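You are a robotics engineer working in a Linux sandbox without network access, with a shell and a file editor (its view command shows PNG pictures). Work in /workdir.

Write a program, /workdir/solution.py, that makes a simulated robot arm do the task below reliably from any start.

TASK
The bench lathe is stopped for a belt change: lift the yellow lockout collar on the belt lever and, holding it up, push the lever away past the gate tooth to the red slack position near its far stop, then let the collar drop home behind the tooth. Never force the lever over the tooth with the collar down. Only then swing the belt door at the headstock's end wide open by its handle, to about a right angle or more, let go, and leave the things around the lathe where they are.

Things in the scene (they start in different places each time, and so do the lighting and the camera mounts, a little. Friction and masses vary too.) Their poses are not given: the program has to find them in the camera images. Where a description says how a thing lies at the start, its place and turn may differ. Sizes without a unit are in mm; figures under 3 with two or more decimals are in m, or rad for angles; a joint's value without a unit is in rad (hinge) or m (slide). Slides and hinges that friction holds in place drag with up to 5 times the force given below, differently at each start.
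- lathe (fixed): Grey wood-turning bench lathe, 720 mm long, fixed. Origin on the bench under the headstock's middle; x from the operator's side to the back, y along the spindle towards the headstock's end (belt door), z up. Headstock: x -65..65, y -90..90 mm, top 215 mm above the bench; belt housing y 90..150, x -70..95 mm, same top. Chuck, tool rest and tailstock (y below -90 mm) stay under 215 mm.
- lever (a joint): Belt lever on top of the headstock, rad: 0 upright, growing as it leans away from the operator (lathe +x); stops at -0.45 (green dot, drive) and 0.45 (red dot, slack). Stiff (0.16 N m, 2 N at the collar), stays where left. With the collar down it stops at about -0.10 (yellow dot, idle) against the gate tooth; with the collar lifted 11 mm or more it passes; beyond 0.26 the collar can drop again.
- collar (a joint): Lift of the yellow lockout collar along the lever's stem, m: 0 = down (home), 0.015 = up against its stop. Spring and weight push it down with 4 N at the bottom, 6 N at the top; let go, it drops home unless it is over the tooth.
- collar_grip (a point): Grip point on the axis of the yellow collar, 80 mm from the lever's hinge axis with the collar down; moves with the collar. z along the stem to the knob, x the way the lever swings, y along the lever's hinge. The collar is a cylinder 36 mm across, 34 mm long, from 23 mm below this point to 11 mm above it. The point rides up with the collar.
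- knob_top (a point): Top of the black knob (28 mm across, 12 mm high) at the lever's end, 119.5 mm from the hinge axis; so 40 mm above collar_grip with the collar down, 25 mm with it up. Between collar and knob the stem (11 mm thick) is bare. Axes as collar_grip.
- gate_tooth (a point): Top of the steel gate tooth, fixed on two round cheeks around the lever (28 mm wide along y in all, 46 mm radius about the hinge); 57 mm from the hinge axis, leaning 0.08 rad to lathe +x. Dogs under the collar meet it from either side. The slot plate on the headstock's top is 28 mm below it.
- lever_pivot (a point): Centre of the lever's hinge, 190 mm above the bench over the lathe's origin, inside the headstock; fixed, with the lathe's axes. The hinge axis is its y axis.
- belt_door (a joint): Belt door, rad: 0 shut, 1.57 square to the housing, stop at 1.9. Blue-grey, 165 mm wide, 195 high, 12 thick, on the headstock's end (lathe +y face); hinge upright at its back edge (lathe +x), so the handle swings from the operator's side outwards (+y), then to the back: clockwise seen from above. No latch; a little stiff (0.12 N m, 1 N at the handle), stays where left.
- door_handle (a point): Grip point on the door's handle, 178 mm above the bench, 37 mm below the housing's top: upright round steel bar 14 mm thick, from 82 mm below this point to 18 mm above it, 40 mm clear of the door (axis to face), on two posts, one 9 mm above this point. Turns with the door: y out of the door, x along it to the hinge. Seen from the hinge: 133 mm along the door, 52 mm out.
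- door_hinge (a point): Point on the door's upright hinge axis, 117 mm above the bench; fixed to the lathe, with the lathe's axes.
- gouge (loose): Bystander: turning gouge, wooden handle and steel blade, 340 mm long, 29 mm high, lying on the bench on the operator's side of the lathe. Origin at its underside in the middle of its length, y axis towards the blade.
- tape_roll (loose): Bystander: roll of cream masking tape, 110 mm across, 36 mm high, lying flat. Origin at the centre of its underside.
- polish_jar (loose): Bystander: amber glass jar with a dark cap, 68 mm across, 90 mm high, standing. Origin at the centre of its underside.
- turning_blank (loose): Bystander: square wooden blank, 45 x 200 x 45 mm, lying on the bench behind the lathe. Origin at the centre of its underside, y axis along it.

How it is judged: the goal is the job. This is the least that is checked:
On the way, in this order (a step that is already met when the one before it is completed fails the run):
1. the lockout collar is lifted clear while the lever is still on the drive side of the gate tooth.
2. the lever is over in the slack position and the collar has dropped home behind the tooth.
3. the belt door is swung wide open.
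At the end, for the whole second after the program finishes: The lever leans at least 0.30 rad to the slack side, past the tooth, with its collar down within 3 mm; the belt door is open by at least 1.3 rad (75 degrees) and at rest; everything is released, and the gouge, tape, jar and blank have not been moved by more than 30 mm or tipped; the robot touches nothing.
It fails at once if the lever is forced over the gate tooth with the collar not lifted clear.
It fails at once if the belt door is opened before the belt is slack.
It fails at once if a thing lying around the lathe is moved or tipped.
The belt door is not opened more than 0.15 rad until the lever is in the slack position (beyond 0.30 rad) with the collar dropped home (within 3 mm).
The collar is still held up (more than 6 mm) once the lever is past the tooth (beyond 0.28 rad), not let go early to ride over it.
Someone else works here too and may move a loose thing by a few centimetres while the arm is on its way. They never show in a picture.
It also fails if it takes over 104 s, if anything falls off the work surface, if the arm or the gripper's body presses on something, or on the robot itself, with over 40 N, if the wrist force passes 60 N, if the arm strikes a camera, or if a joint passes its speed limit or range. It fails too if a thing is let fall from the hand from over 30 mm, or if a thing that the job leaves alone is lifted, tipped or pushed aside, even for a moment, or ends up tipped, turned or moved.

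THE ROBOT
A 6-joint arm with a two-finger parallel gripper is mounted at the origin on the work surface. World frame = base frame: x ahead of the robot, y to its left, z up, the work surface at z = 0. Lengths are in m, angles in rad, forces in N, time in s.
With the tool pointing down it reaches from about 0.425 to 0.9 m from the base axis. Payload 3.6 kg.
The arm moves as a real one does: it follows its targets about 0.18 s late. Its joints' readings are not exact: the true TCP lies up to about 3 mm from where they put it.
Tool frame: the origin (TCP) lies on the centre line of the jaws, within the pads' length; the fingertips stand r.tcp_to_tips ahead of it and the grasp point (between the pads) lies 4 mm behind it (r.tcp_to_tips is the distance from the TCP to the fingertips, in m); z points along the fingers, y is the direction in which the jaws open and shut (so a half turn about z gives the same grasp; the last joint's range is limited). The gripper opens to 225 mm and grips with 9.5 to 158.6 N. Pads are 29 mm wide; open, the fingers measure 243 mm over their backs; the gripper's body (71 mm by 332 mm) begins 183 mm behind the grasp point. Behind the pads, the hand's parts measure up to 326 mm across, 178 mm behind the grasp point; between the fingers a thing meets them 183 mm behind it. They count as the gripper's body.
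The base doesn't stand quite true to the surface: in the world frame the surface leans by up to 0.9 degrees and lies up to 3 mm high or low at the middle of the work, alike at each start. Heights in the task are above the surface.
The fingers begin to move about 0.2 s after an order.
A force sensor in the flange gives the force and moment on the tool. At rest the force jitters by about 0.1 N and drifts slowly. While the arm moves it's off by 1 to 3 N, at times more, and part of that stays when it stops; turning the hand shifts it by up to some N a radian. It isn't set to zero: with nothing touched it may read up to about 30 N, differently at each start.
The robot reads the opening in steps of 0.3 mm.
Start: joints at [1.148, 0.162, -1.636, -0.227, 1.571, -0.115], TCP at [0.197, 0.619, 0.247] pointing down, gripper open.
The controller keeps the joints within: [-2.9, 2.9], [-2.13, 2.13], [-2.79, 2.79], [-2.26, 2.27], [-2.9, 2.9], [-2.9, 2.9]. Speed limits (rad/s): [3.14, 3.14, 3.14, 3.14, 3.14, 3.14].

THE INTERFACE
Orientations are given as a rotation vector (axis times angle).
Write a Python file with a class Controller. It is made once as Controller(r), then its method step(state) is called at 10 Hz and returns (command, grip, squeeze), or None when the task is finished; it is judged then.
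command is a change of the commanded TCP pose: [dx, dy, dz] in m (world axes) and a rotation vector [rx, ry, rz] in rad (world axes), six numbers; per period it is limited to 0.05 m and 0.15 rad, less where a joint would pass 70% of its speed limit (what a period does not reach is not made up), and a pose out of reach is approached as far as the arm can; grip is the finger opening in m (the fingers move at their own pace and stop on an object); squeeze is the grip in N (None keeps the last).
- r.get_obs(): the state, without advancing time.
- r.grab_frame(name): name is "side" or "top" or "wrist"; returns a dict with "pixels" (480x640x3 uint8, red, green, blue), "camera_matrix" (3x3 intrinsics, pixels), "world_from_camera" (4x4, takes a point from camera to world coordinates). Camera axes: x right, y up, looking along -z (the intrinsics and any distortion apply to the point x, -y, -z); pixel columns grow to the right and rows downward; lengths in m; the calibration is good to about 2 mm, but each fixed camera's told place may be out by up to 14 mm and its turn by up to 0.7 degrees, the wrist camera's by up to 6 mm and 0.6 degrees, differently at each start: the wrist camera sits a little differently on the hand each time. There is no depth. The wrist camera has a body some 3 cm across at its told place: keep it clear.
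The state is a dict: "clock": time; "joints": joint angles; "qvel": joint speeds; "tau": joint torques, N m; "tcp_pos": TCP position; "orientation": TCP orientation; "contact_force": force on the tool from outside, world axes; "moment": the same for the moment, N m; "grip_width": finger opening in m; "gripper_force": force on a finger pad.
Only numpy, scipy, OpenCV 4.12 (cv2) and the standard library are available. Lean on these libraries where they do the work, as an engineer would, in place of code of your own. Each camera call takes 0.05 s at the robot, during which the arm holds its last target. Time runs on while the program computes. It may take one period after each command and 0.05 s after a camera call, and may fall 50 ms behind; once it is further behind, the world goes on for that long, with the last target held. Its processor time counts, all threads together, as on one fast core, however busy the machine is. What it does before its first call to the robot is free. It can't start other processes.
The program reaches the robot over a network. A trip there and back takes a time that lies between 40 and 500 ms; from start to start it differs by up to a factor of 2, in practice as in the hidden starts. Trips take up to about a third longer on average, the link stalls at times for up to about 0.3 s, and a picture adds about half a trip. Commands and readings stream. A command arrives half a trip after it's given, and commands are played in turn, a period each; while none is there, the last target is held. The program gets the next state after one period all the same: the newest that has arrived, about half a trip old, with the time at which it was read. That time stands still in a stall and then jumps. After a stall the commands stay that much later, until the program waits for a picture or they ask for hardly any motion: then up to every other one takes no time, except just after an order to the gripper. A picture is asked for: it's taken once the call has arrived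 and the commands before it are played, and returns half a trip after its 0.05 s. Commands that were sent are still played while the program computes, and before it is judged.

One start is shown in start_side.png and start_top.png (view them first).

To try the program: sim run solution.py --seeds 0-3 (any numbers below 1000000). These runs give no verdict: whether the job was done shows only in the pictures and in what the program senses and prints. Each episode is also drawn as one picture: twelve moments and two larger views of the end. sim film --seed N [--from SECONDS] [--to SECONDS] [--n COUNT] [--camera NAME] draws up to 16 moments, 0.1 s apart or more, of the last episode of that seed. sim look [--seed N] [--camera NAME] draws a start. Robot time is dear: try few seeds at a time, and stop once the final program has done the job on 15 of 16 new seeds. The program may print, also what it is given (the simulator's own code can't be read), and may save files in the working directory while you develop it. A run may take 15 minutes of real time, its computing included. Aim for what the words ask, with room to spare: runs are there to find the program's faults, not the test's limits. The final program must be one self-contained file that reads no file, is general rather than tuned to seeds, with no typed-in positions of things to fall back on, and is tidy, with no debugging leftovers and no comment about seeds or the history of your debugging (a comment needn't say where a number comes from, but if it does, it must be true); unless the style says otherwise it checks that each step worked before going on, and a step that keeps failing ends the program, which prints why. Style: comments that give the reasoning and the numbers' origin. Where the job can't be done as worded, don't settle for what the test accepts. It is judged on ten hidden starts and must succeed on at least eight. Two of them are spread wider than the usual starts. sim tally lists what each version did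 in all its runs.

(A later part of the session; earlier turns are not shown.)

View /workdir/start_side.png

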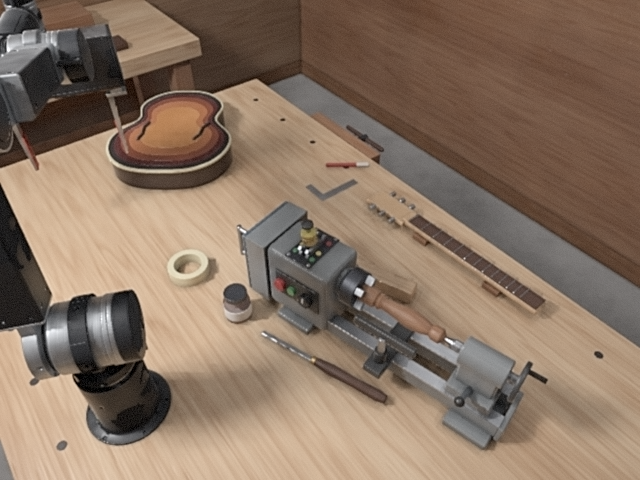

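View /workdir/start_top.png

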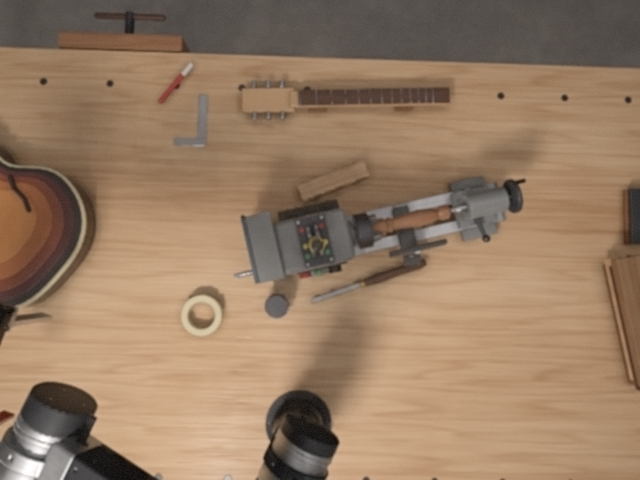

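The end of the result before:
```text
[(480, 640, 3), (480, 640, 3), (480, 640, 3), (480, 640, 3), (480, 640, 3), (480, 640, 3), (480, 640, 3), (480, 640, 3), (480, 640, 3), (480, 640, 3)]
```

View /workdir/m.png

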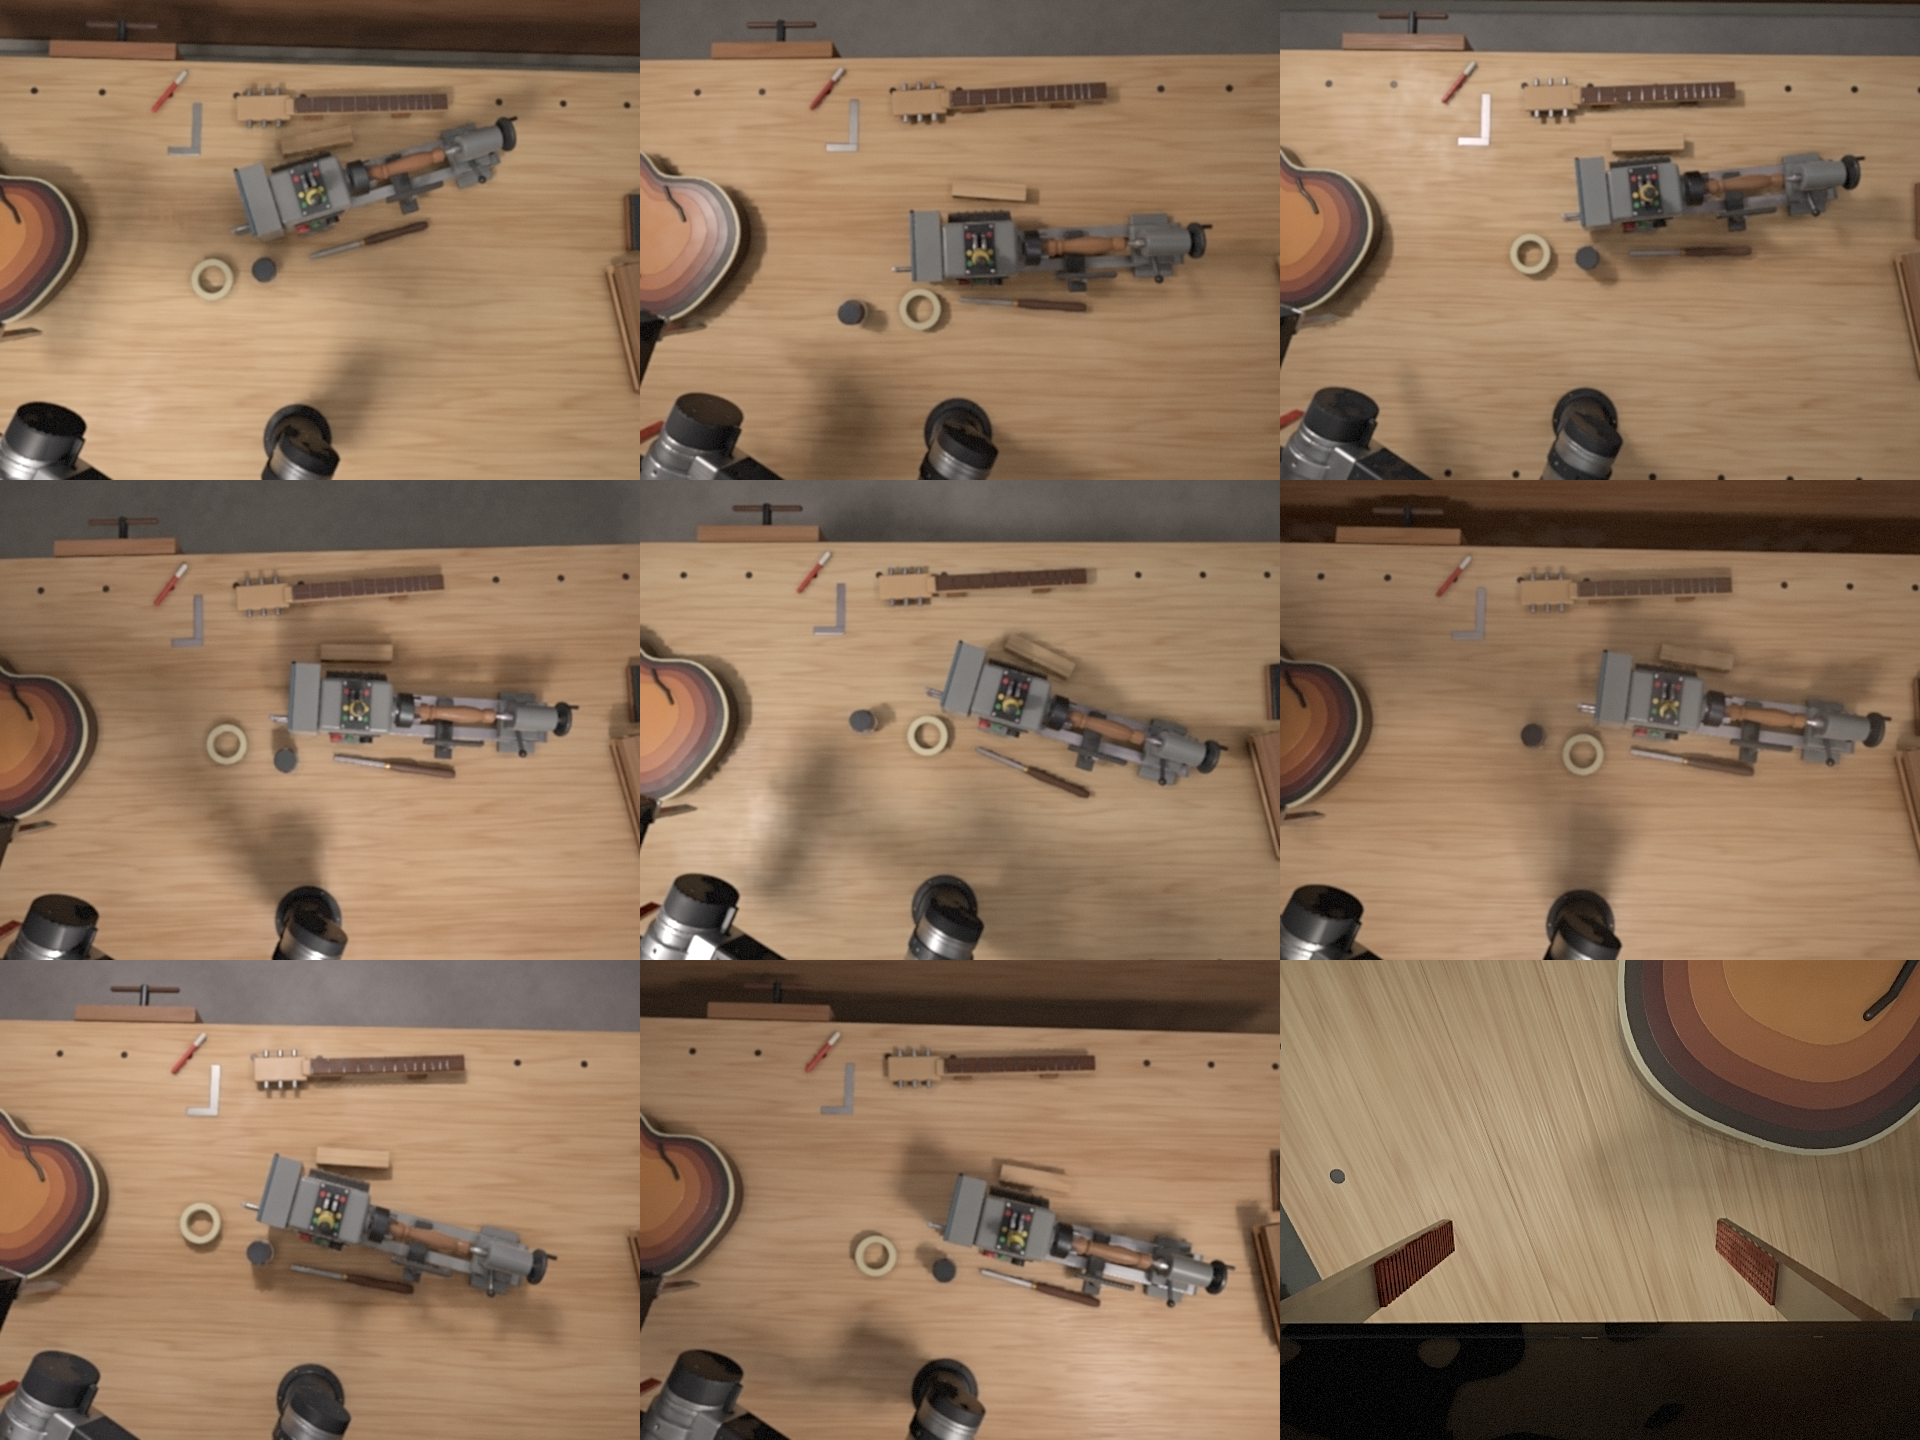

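```bash
cd /workdir; mkdir -p d; cat > probe.py <<'E'
import numpy as np, pickle, time
np.set_printoptions(precision=4,suppress=True,linewidth=150)
class Controller:
    def __init__(s,r):
        s.r=r; print([a for a in dir(r) if not a.startswith('_')], r.tcp_to_tips)
        o=r.get_obs(); print(o)
        F={}
        for n in('top','side','wrist'):
            F[n]=r.grab_frame(n); print(n,{k:v for k,v in F[n].items() if k!='pixels'}, r.get_obs()['clock'])
        pickle.dump((o,F),open(f'd/p_{time.time_ns()}.pk','wb'))
    def step(s,st):
        return None
E
sim run probe.py --seeds 1
```

```text
seed 1: ran (2.7 s)
  peaks (forces smoothed over 0.04 s; joint_speed as a share of its limit): {'wrist_N': 0.31, 'joint_speed': 0.0}
  printed:
    ['Unreachable', 'get_obs', 'grab_frame', 'tcp_to_tips'] 0.008
    {'clock': 0.0, 'joints': array([ 1.1477,  0.1619, -1.6363, -0.2264,  1.5708, -0.1153]), 'qvel': array([-0.0003,  0.0003, -0.0012, -0.0007,  0.0021,  0.0016]), 'tau': array([ -0.5509, -51.3702,  40.7062, -11.0345,  -0.0466,   0.006 ]), 'tcp_pos': array([0.1968, 0.6192, 0.246 ]), 'orientation': array([ 2.5354,  1.8544, -0.0013]), 'contact_force': array([  1.9915, -12.5613,  -5.7154]), 'moment': array([-0.1275,  0.0542, -0.1416]), 'gripper_force': 0.0, 'grip_width': 0.224924}
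    top {'camera_matrix': array([[475.746 ,   0.    , 314.1415],
           [  0.    , 475.746 , 236.7511],
           [  0.    ,   0.    ,   1.    ]]), 'world_from_camera': array([[ 0.0147,  0.9967, -0.0802,  0.4311],
           [-0.9999,  0.0153,  0.0061, -0.0137],
           [ 0.0073,  0.0801,  0.9968,  1.3213],
           [ 0.    ,  0.    ,  0.    ,  1.    ]])} 0.325
    side {'camera_matrix': array([[516.4287,   0.    , 317.4419],
           [  0.    , 516.4287, 240.6272],
           [  0.    ,   0.    ,   1.    ]]), 'world_from_camera': array([[ 0.8039,  0.4366, -0.404 ,  0.0164],
           [-0.5944,  0.5661, -0.5711, -0.7248],
           [-0.0206,  0.6992,  0.7146,  1.0723],
           [ 0.    ,  0.    ,  0.    ,  1.    ]])} 0.7667
    wrist {'camera_matrix': array([[353.3874,   0.    , 320.4012],
           [  0.    , 353.3874, 244.7729],
           [  0.    ,   0.    ,   1.    ]]), 'world_from_camera': array([[ 0.9533,  0.2956,  0.0625,  0.2306],
           [-0.3021,  0.9328,  0.1963,  0.697 ],
           [-0.0003, -0.2061,  0.9785,  0.531 ],
           [ 0.    ,  0.    ,  0.    ,  1.    ]])} 1.2667
1 run
```

```bash
cd /workdir; python3 -c "
import cv2,numpy as np
I=[cv2.imread(f'pics/look_{i}.png') for i in range(1,9)]
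c=[(313,190),(340,250),(365,190),(357,222),(373,212),(385,217),(327,255),(375,268)]
C=[cv2.resize(i[y-45:y+45,x-45:x+45],None,fx=5,fy=5,interpolation=cv2.INTER_CUBIC) for i,(x,y) in zip(I,c)]
cv2.imwrite('m.png',np.vstack([np.hstack(C[:4]),np.hstack(C[4:])]))
s=cv2.imread('start_side.png');cv2.imwrite('m2.png',cv2.resize(s[180:340,210:400],None,fx=5,fy=5,interpolation=cv2.INTER_CUBIC))
"
```

View /workdir/m.png

View /workdir/m2.png

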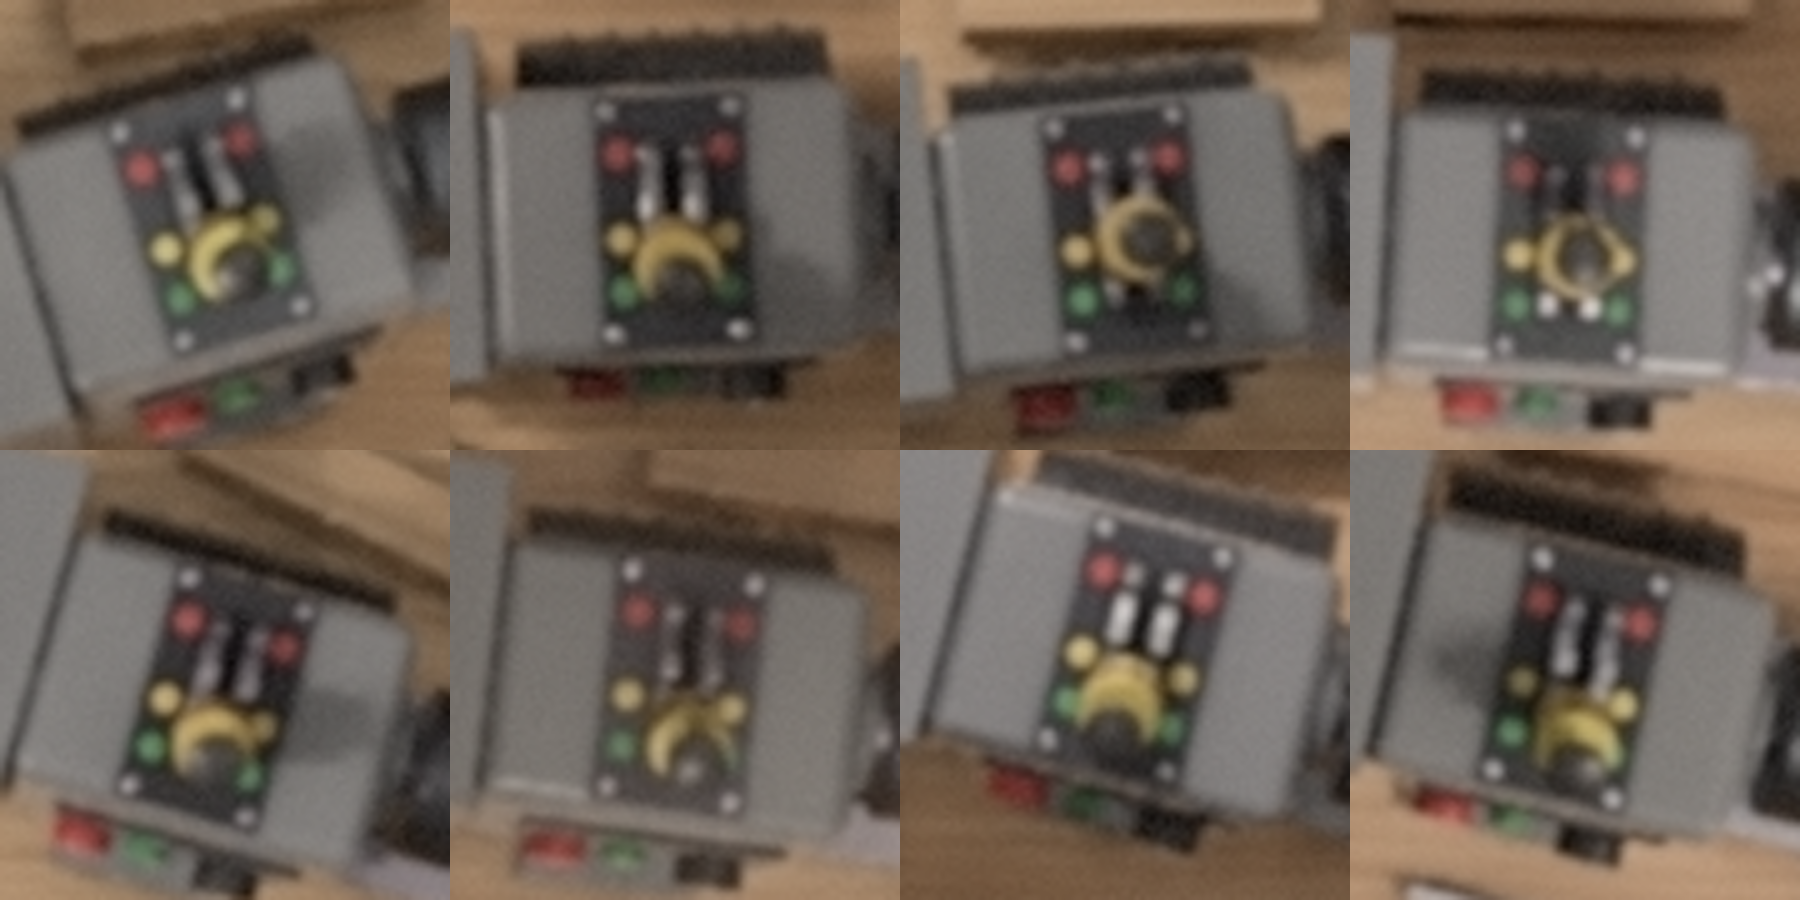

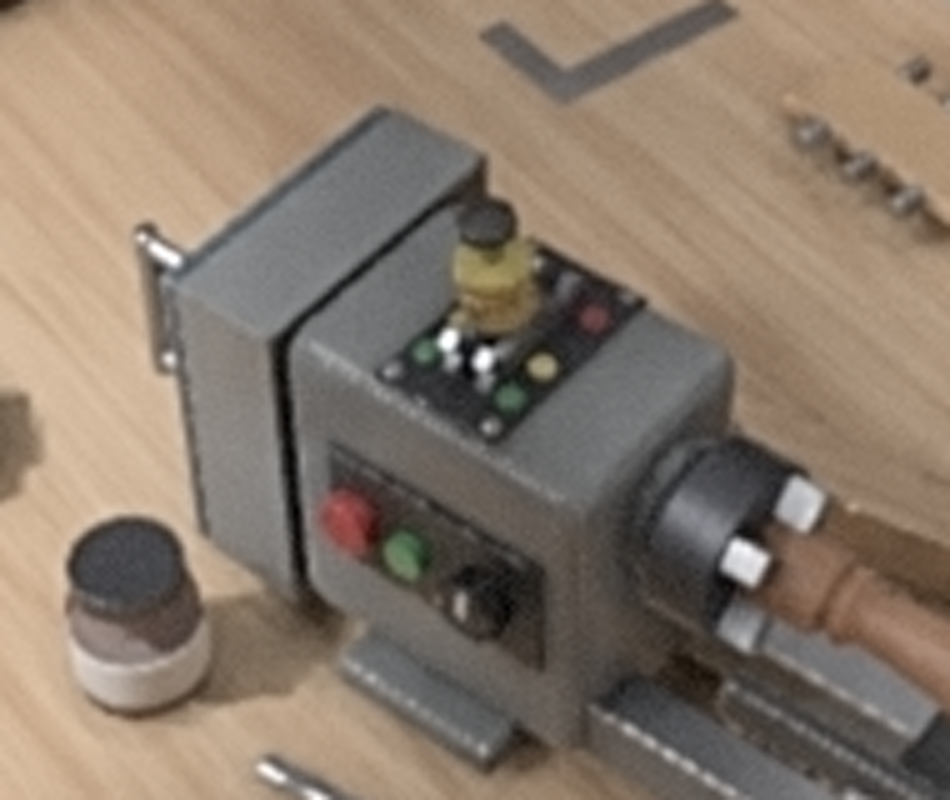

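```bash
cd /workdir; cat > probe.py <<'E'
import numpy as np, pickle, time
from scipy.spatial.transform import Rotation as Rot
np.set_printoptions(precision=4,suppress=True,linewidth=150)
def down(yaw,tilt=0): return Rot.from_euler('z',yaw)*Rot.from_euler('y',tilt)*Rot.from_euler('x',np.pi)
class Controller:
    def __init__(s,r):
        s.r=r; o=r.get_obs(); s.p=o['tcp_pos'].copy(); s.R=Rot.from_rotvec(o['orientation']); s.g=0.225
        s.log=[]; s.F=[]; s.gen=s.run()
    def step(s,st):
        s.st=st; s.log.append((st,s.p.copy(),s.R.as_rotvec(),s.g))
        c=next(s.gen,None)
        if c is None: pickle.dump((s.log,s.F),open('d/probe2.pk','wb'))
        return c
    def go(s,p,R):
        c=np.r_[p-s.p,(R*s.R.inv()).as_rotvec()]; s.p=np.array(p); s.R=R
        return c,s.g,20
    def move(s,p,R,v=.3,w=1.0):
        p0,R0=s.p,s.R; d=(R*R0.inv()).as_rotvec(); p=np.array(p)
        n=int(max(np.linalg.norm(p-p0)/v,np.linalg.norm(d)/w)*15)+3
        for i in range(1,n+1):
            u=i/n;u=u*u*(3-2*u); yield s.go(p0+u*(p-p0),Rot.from_rotvec(u*d)*R0)
    def wait(s,n):
        for i in range(n): yield s.go(s.p,s.R)
    def snap(s,*names):
        yield from s.wait(8)
        for n in names or ['wrist']:
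            f=s.r.grab_frame(n); s.F.append((n,f,s.r.get_obs(),s.p.copy(),s.R.as_rotvec()))
    def run(s):
        yield from s.snap('top','side','wrist')
        c=np.array([.632,-.009,0]);y=.3;Z=np.array([0,0,1.])
        yield from s.move(s.p+.14*Z,s.R)
        yield from s.move([.55,.35,.39],down(1.3))
        for yaw,z in((y+1.57,.38),(y,.38),(y-1.57,.38),(y,.33),(y,.28)):
            if z<.3: yield from s.move(c+.33*Z,down(yaw))
            yield from s.move(c+z*Z,down(yaw)); yield from s.snap()
        s.g=.07; yield from s.wait(15); yield from s.snap('wrist','side')
        yield from s.move(c+.38*Z,down(y))
        for t in(-.4,.4):
            yield from s.move(c+.38*Z,down(y,t),w=.5); yield from s.snap('wrist','side')
        h=c+Rot.from_euler('z',y).apply([-.038,.21,0])
        yield from s.move(h+.33*Z,down(y)); yield from s.snap()
        yield from s.move(h+.26*Z,down(y)); yield from s.snap()
        yield from s.move(h+.26*Z,down(y+1.57)); yield from s.snap('wrist','side')
        yield from s.move(h+.33*Z,down(y+1.57)); s.g=0; yield from s.wait(10); yield from s.snap()
E
sim run probe.py --seeds 1
python3 -c "
import pickle,cv2,numpy as np
L,F=pickle.load(open('d/probe2.pk','rb'))
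I=[f[1]['pixels'][...,::-1] for f in F[3:]]
print(len(I))
while len(I)%4:I.append(I[0]*0)
cv2.imwrite('m.png',np.vstack([np.hstack(I[i:i+4]) for i in range(0,len(I),4)]))
"
```

View /workdir/m.png

```text
seed 1: ran (47.52 s, 0.05 s of it while the program computed)
  peaks (forces smoothed over 0.04 s; joint_speed as a share of its limit): {'wrist_N': 3.09, 'joint_speed': 0.47}
seed 1 drawn, picture: /workdir/pics/film_2_1.png
1 run
16
```

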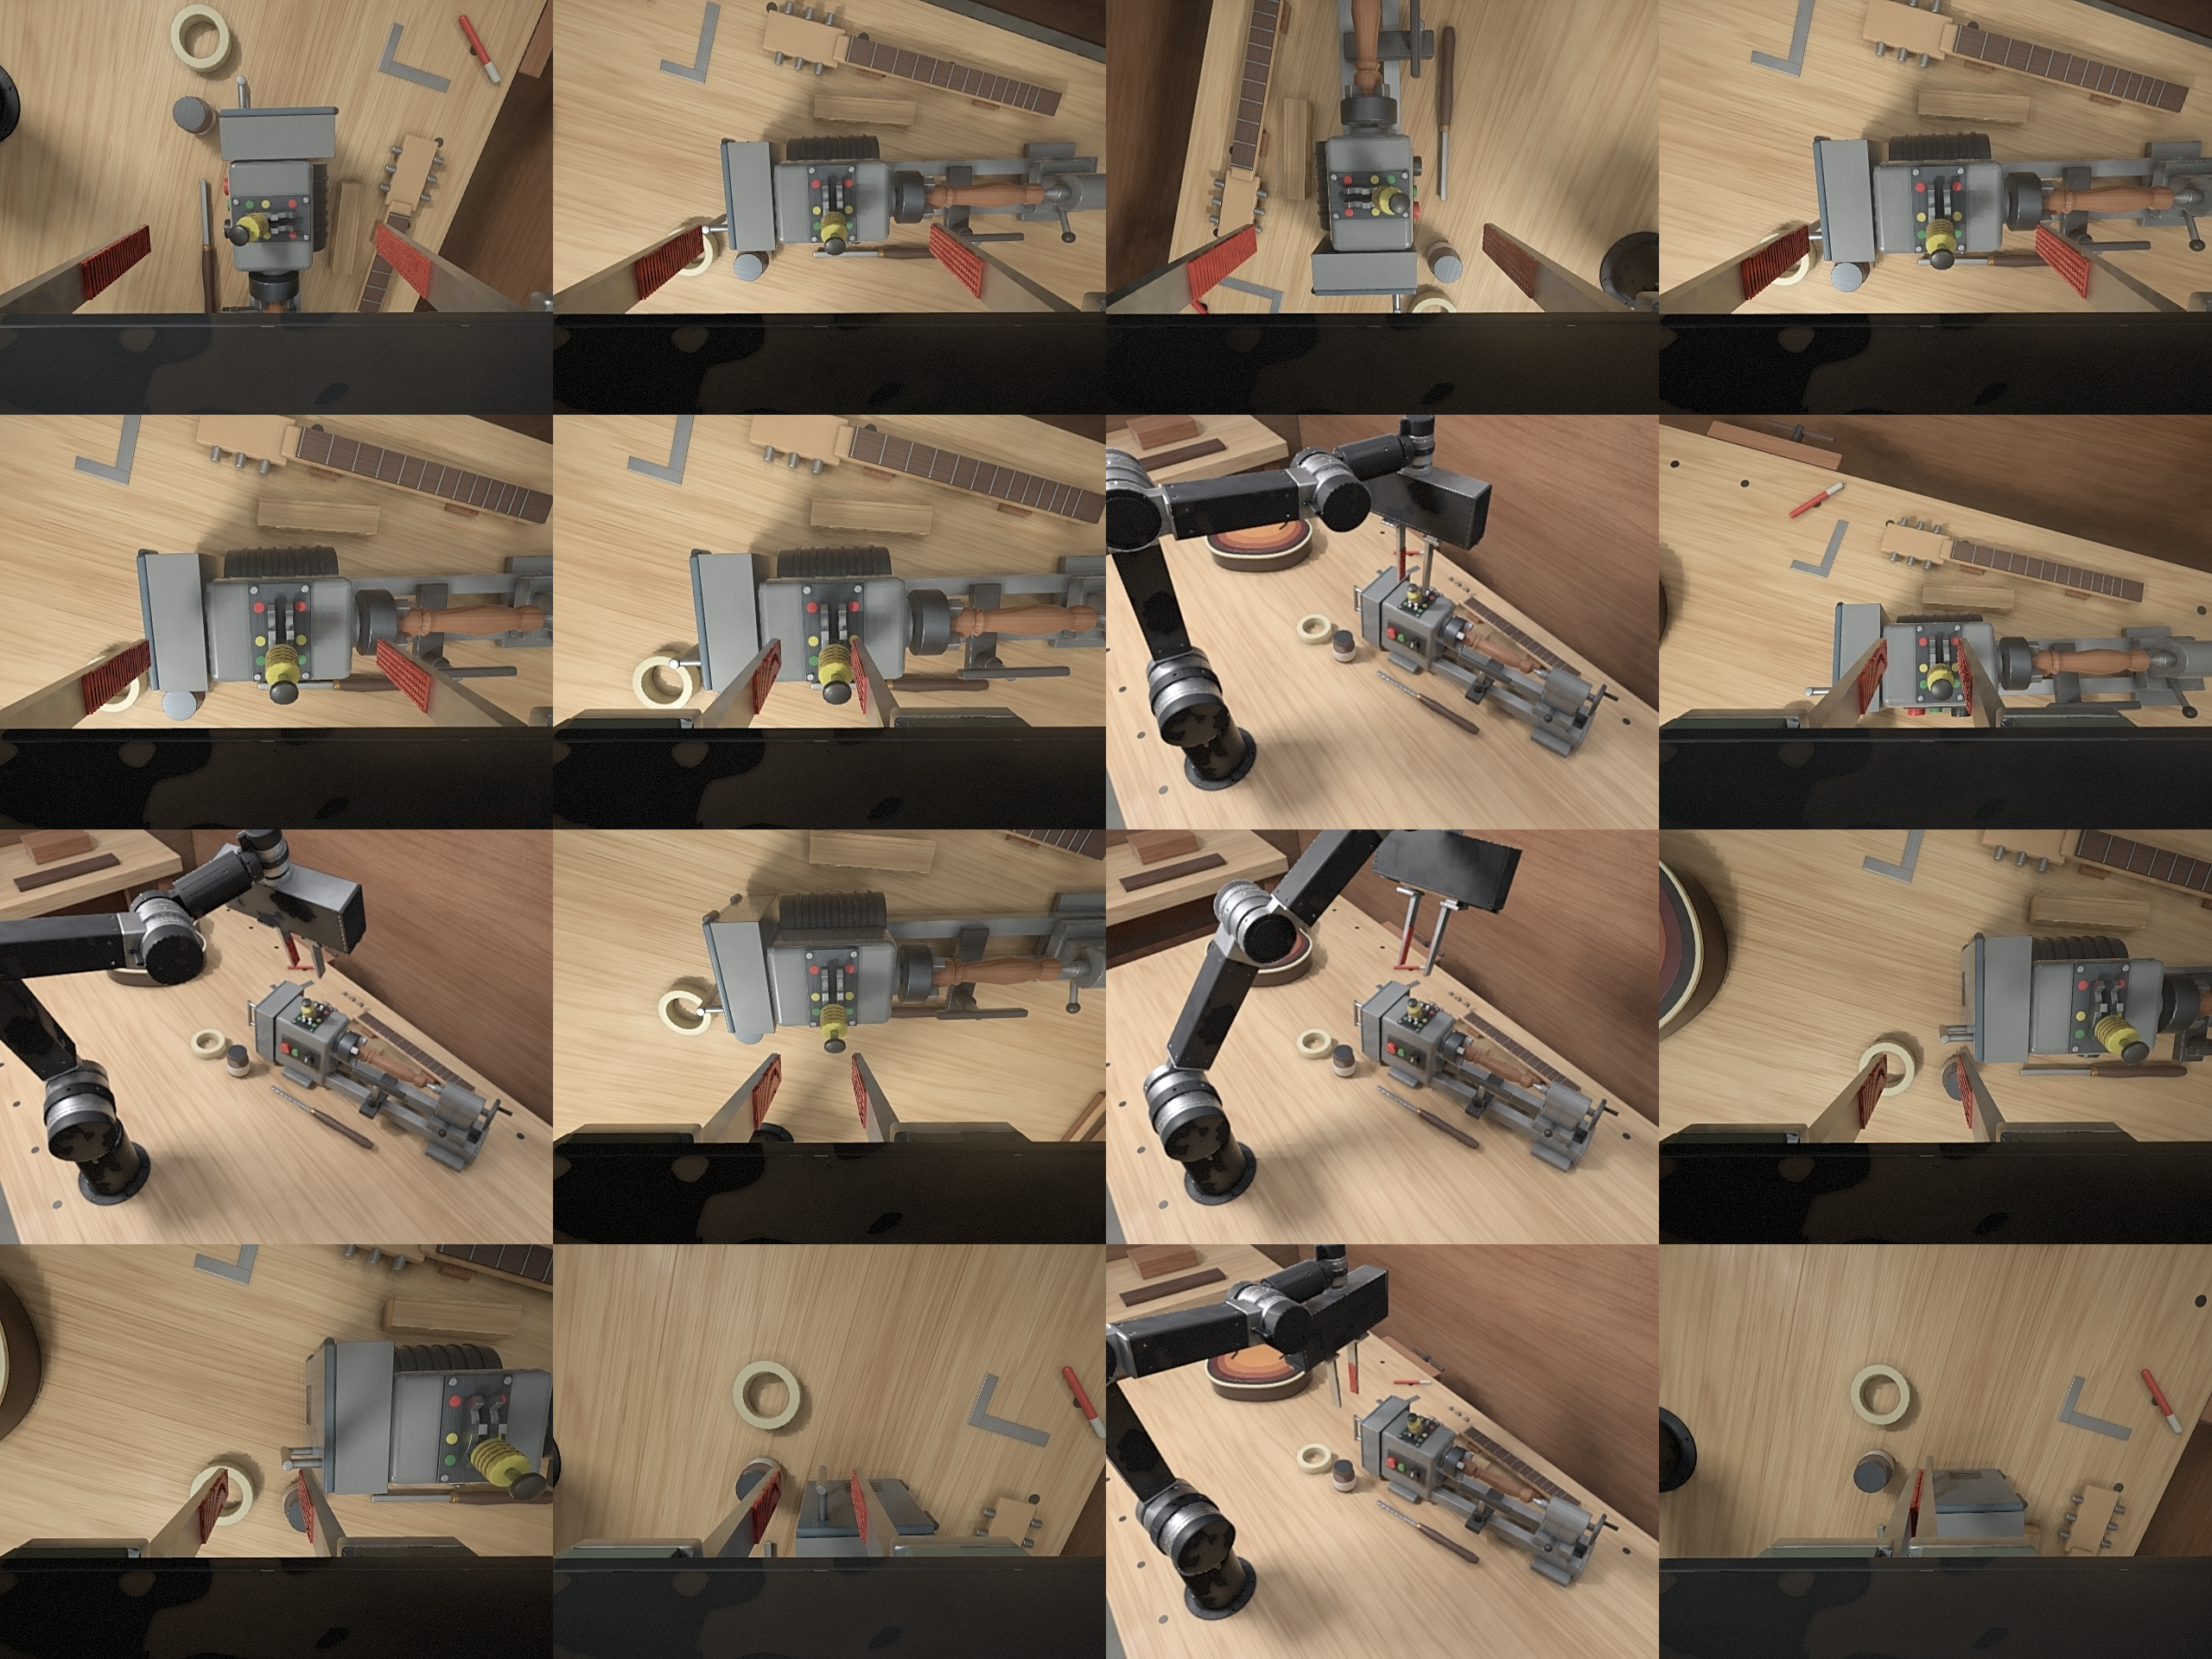

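```bash
cd /workdir; cat > an.py <<'E'
import pickle,cv2,numpy as np
from scipy.spatial.transform import Rotation as Rot
np.set_printoptions(precision=4,suppress=True,linewidth=170)
L,F=pickle.load(open('d/probe2.pk','rb'))
for k,(n,f,o,p,rv) in enumerate(F):
    R=Rot.from_rotvec(o['orientation']);T=f['world_from_camera']
    print(k,n,round(o['clock'],2),o['joints'],(o['tcp_pos']-p)*1e3,(R*Rot.from_rotvec(rv).inv()).as_rotvec()*1e3,o['contact_force'].round(1))
    if n=='wrist':print('     ',R.inv().apply(T[:3,3]-o['tcp_pos']),(R.inv()*Rot.from_matrix(T[:3,:3])).as_rotvec())
def crop(k,x,y,h=75,s=5): return cv2.resize(F[k][1]['pixels'][y-h:y+h,x-h:x+h,::-1],None,fx=s,fy=s,interpolation=cv2.INTER_CUBIC)
cv2.imwrite('m.png',np.vstack([np.hstack([crop(3,315,255),crop(4,325,240),crop(5,305,225)]),np.hstack([crop(7,325,260),crop(8,300,290),crop(15,340,260)])]))
from scipy.optimize import least_squares
Q=np.array([l[0]['joints'] for l in L]);P=np.array([l[0]['tcp_pos'] for l in L]);O=Rot.from_rotvec([l[0]['orientation'] for l in L])
# product of exponentials, zero pose = arm up
def fk(x,Q):
    h,l1,l2,l3,l4,off,a,b,c=x
    rz=lambda t:Rot.from_rotvec(np.outer(t,[0,0,1]));ry=lambda t:Rot.from_rotvec(np.outer(t,[0,1,0]))
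    R1=rz(Q[:,0]);R2=R1*ry(Q[:,1]);R3=R2*ry(-Q[:,2]);R4=R3*ry(Q[:,3])
    return R1,R2,R3,R4
R1,R2,R3,R4=fk([0]*9,Q)
for i in range(0,len(Q),25): print(Q[i],(R4[i].inv()*O[i]).as_matrix().ravel().round(3))
A=np.concatenate([np.tile(np.eye(3)[:,2:],(len(Q),1,1)),R1.as_matrix()[:,:,:2],R2.as_matrix()[:,:,[0,2]],R3.as_matrix()[:,:,[0,2]],R4.as_matrix()[:,:,[0,2]],O.as_matrix()],2)
x,*_=np.linalg.lstsq(A.reshape(-1,A.shape[2]),P.ravel(),rcond=None);print(x,np.abs(A@x-P).max())
E
python3 an.py
```

View /workdir/m.png

```text
0 top 1.14 [ 1.1477  0.1618 -1.6363 -0.2265  1.5708 -0.1153] [-0.0158  0.001   0.0063] [ 0.0137 -0.0002  0.0178] [  1.8 -12.6  -5.6]
1 side 1.57 [ 1.1477  0.1618 -1.6363 -0.2264  1.5708 -0.1153] [0.0045 0.0103 0.0221] [ 0.0262 -0.0171  0.0191] [  2.1 -12.5  -5.5]
2 wrist 2.06 [ 1.1477  0.1618 -1.6363 -0.2264  1.5708 -0.1153] [-0.0023 -0.0236  0.0007] [-0.0278 -0.012   0.0371] [  1.9 -12.6  -5.4]
      [ 0.0841  0.0086 -0.2851] [2.1135 2.1117 0.2191]
3 wrist 8.95 [-0.1329  0.1086 -1.3059  0.1566  1.5718 -2.0031] [0.1105 0.317  0.5621] [1.0469 0.136  0.1242] [ 3.5 -9.5 -5.4]
      [ 0.0841  0.0086 -0.285 ] [2.1136 2.1118 0.2193]
4 wrist 12.82 [-0.133   0.1087 -1.3068  0.1542  1.5718 -0.4326] [0.7079 0.193  0.5751] [ 0.8375 -1.2524 -0.3849] [ -2.8 -13.   -5.6]
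      [ 0.0842  0.0086 -0.2857] [2.1138 2.1119 0.2178]
5 wrist 16.73 [-0.1318  0.1078 -1.3082  0.1542  1.5699  1.1382] [0.0979 0.3354 0.333 ] [-0.9699 -0.5424  0.0539] [-6.4 -6.6 -5.3]
      [ 0.0842  0.0086 -0.2851] [2.1134 2.1117 0.2191]
6 wrist 20.64 [-0.1318  0.0978 -1.4648  0.0073  1.5699 -0.4326] [0.0518 0.3382 0.5206] [-0.9921 -0.7948  0.806 ] [ -2.7 -13.3  -5.3]
      [ 0.0841  0.0086 -0.2851] [2.1135 2.1117 0.2191]
7 wrist 22.72 [-0.1327  0.1053 -1.6019 -0.1374  1.5711 -0.4326] [0.1645 0.1827 0.5646] [ 0.1218 -1.1058 -0.1   ] [ -2.9 -13.2  -5. ]
      [ 0.0841  0.0086 -0.2852] [2.1135 2.1117 0.219 ]
8 wrist 25.52 [-0.1327  0.1053 -1.6019 -0.1374  1.571  -0.4326] [0.1503 0.1502 0.5561] [ 0.1111 -1.0753 -0.1269] [ -2.9 -13.1  -4.9]
      [ 0.0841  0.0086 -0.2851] [2.1135 2.1116 0.2192]
9 side 25.99 [-0.1327  0.1053 -1.6019 -0.1374  1.571  -0.4326] [0.1362 0.167  0.541 ] [ 0.1093 -1.0407 -0.1129] [ -2.7 -13.2  -4.8]
10 wrist 29.38 [-0.2588 -0.1862 -1.9121 -0.5002  1.7792 -0.5223] [0.1342 0.2592 0.5288] [ 0.1949 -0.9969 -0.0648] [ -3.8 -13.3  -7.2]
      [ 0.0841  0.0086 -0.2851] [2.1135 2.1116 0.2192]
11 side 29.86 [-0.2588 -0.1862 -1.9121 -0.5002  1.7792 -0.5224] [0.1348 0.2977 0.5165] [ 0.2125 -0.9882  0.0174] [ -3.7 -13.4  -7.2]
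12 wrist 33.84 [-0.0517  0.6767 -0.2588  1.0121  1.4365 -0.3262] [0.1471 0.2762 0.5434] [ 0.2474 -1.0563  0.1654] [ -1.5 -12.7  -4.4]
      [ 0.0841  0.0086 -0.2851] [2.1137 2.1115 0.2191]
13 side 34.3 [-0.0516  0.6768 -0.2588  1.0121  1.4364 -0.326 ] [0.1338 0.2805 0.4904] [ 0.1821 -0.9426  0.0769] [ -1.5 -12.9  -4.3]
14 wrist 36.92 [ 0.1933 -0.0636 -1.6296  0.0038  1.5707 -0.1068] [0.1084 0.2377 0.5295] [ 0.106  -0.9631  0.0327] [ -2.4 -13.8  -5.5]
      [ 0.0842  0.0087 -0.2851] [2.1132 2.1116 0.219 ]
15 wrist 38.78 [ 0.1932 -0.0474 -1.8191 -0.2019  1.5707 -0.1068] [0.1506 0.2546 0.5327] [ 0.1526 -1.0237  0.0095] [ -2.4 -13.4  -5.1]
      [ 0.0841  0.0086 -0.2852] [2.1136 2.1117 0.219 ]
16 wrist 42.7 [ 0.1932 -0.0465 -1.8191 -0.202   1.5719 -1.6775] [0.0612 0.6569 0.022 ] [1.0933 0.0687 0.6952] [ 4.1 -9.7 -5. ]
      [ 0.0842  0.0086 -0.2851] [2.1135 2.1117 0.2191]
17 side 43.15 [ 0.1932 -0.0465 -1.8191 -0.2004  1.5719 -1.6774] [-0.5362  0.548  -0.3676] [0.8037 1.6574 0.6456] [  3.7 -10.   -5. ]
18 wrist 46.03 [ 0.1925 -0.0629 -1.6283  0.0053  1.5719 -1.6775] [0.1376 0.2572 0.53  ] [ 1.0602  0.1774 -0.0547] [ 4.1 -9.9 -6. ]
      [ 0.0841  0.0086 -0.2851] [2.1135 2.1117 0.2191]
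[ 1.1477  0.1619 -1.6363 -0.2264  1.5708 -0.1153] [-0.     0.     1.     0.115 -0.993  0.     0.993  0.115 -0.   ]
[ 1.1286  0.1478 -1.2433  0.1788  1.5708 -0.1354] [-0.     0.     1.     0.135 -0.991  0.     0.991  0.135  0.   ]
[ 0.4333  0.1562 -1.2225  0.1923  1.5708 -0.8864] [-0.     0.     1.     0.775 -0.632  0.     0.632  0.775 -0.   ]
[-0.133   0.1087 -1.3059  0.1566  1.5718 -2.003 ] [-0.001 -0.     1.     0.908  0.419  0.001 -0.419  0.908  0.   ]
[-0.133   0.1087 -1.3059  0.1542  1.5718 -0.4915] [-0.     0.001  1.     0.472 -0.882  0.001  0.882  0.472  0.   ]
[-0.133   0.1087 -1.3082  0.1542  1.5718  0.4635] [ 0.     0.001  1.    -0.447 -0.895  0.001  0.895 -0.447  0.   ]
[-0.1318  0.1078 -1.3181  0.145   1.5699  0.9617] [-0.001 -0.001  1.    -0.82  -0.572 -0.001  0.572 -0.82   0.   ]
[-0.1318  0.0978 -1.4647  0.0072  1.5699 -0.4325] [ 0.    -0.001  1.     0.419 -0.908 -0.001  0.908  0.419  0.   ]
[-0.1327  0.1053 -1.6019 -0.1375  1.5711 -0.4326] [-0.     0.     1.     0.419 -0.908  0.     0.908  0.419 -0.   ]
[-0.1328  0.1052 -1.3257  0.1373  1.5732 -0.4335] [-0.001  0.002  1.     0.42  -0.908  0.002  0.908  0.42  -0.   ]
[-0.2469 -0.1689 -1.8605 -0.4365  1.7567 -0.5208] [-0.092  0.16   0.983  0.489 -0.852  0.185  0.867  0.498 -0.   ]
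[-0.0528  0.6735 -0.2631  1.0091  1.4374 -0.3287] [ 0.043 -0.126  0.991  0.32  -0.938 -0.133  0.946  0.323  0.   ]
[ 0.1933 -0.0636 -1.6297  0.0038  1.5707 -0.1067] [ 0.    -0.     1.     0.107 -0.994 -0.     0.994  0.107 -0.   ]
[ 0.1932 -0.0475 -1.8192 -0.2019  1.5708 -0.4926] [ 0.    -0.     1.     0.473 -0.881 -0.     0.881  0.473  0.   ]
[ 0.1933 -0.0465 -1.8157 -0.1971  1.5719 -1.6775] [-0.001 -0.     1.     0.994  0.106  0.001 -0.106  0.994 -0.   ]
[ 0.2799  0.      0.0748 -0.      0.4294 -0.      0.3445  0.      0.2409  0.      0.      0.3798] 1.1102230246251565e-15
```

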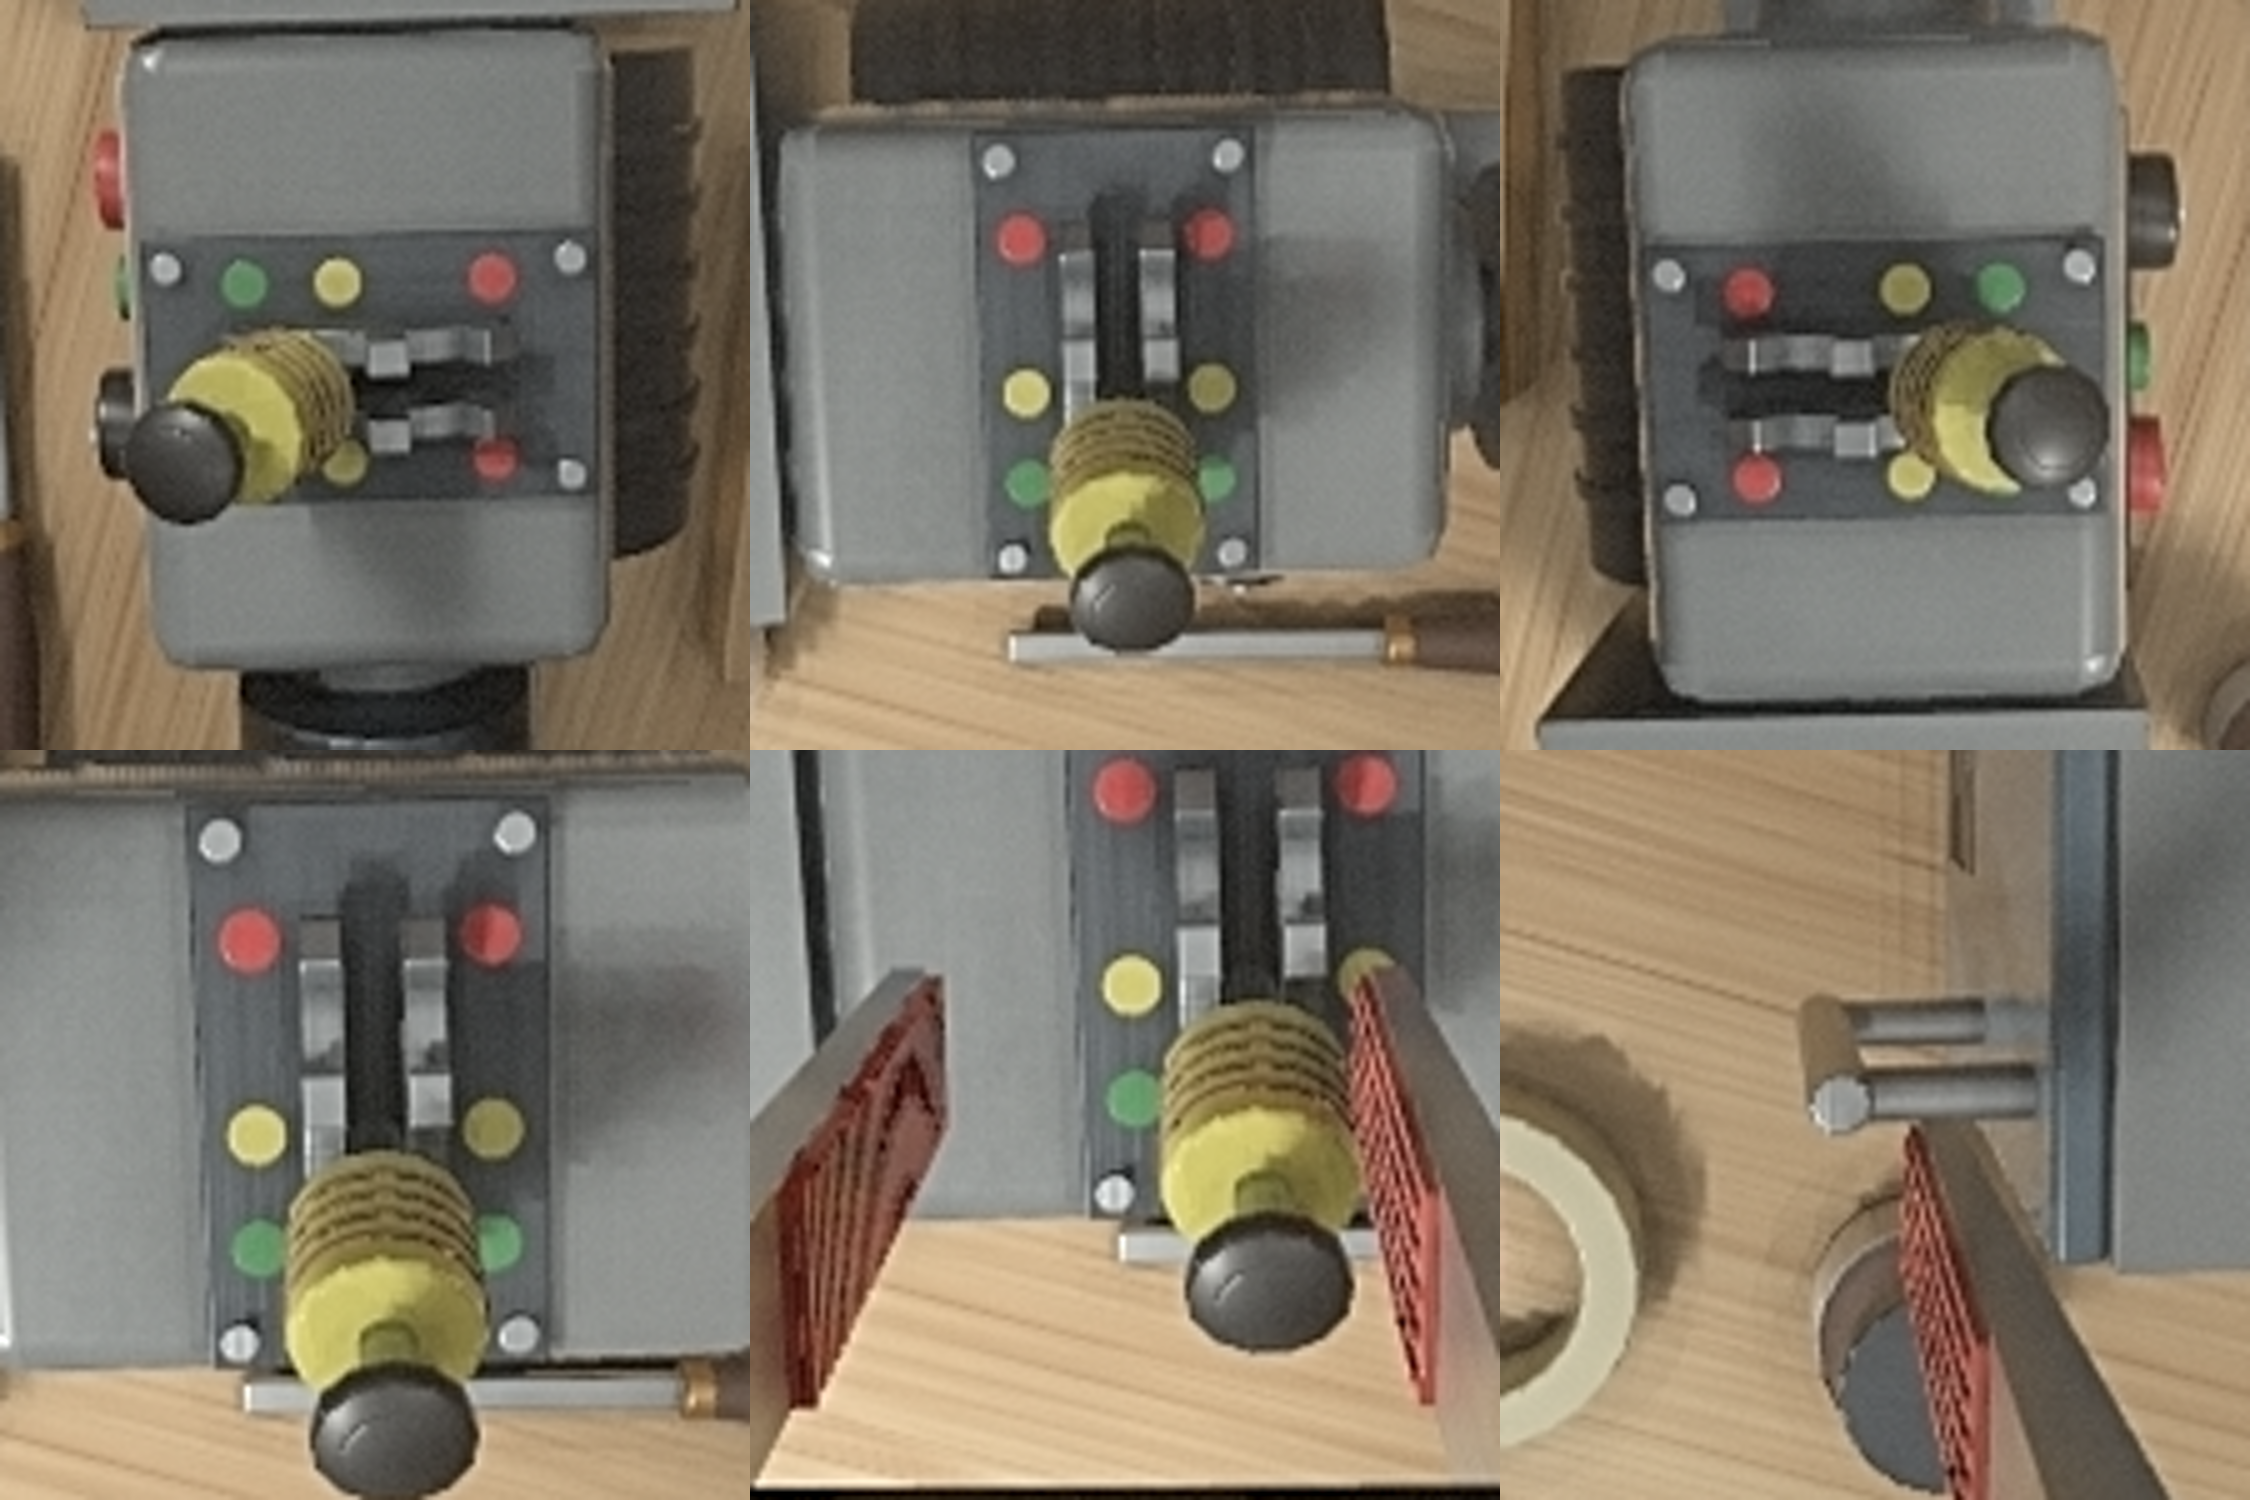

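```bash
cd /workdir; cat > ba.py <<'E'
import pickle,cv2,numpy as np
from scipy.spatial.transform import Rotation as Rot
from scipy.optimize import least_squares
np.set_printoptions(precision=4,suppress=True,linewidth=170)
L,F=pickle.load(open('d/probe2.pk','rb'))
def proj(K,T,P):
    c=(P-T[:3,3])@T[:3,:3]; return np.stack([K[0,2]+K[0,0]*c[...,0]/-c[...,2],K[1,2]+K[1,1]*c[...,1]/c[...,2]],-1)
def rect(f,T,R,t,z,xr,yr,s=.0004):
    X,Y=np.meshgrid(np.arange(*xr,s),np.arange(*yr,s),indexing='ij')
    P=np.stack([X,Y,X*0+z],-1)@R.T+t; uv=proj(f['camera_matrix'],T,P).astype('f4')
    return cv2.remap(f['pixels'],uv[...,0],uv[...,1],cv2.INTER_CUBIC)
if __name__=='__main__':
  R=Rot.from_euler('z',.32).as_matrix();t=np.array([.632,-.009,0])
  I=[rect(F[k][1],F[k][1]['world_from_camera'],R,t,.219,(-.1,.1),(-.08,.08),.0005)[...,::-1] for k in(0,3,4,5,6,7,10,12,14,15)]
  cv2.imwrite('m.png',np.vstack([np.hstack(I[:5]),np.hstack(I[5:])]))
E
python3 ba.py
```

View /workdir/m.png

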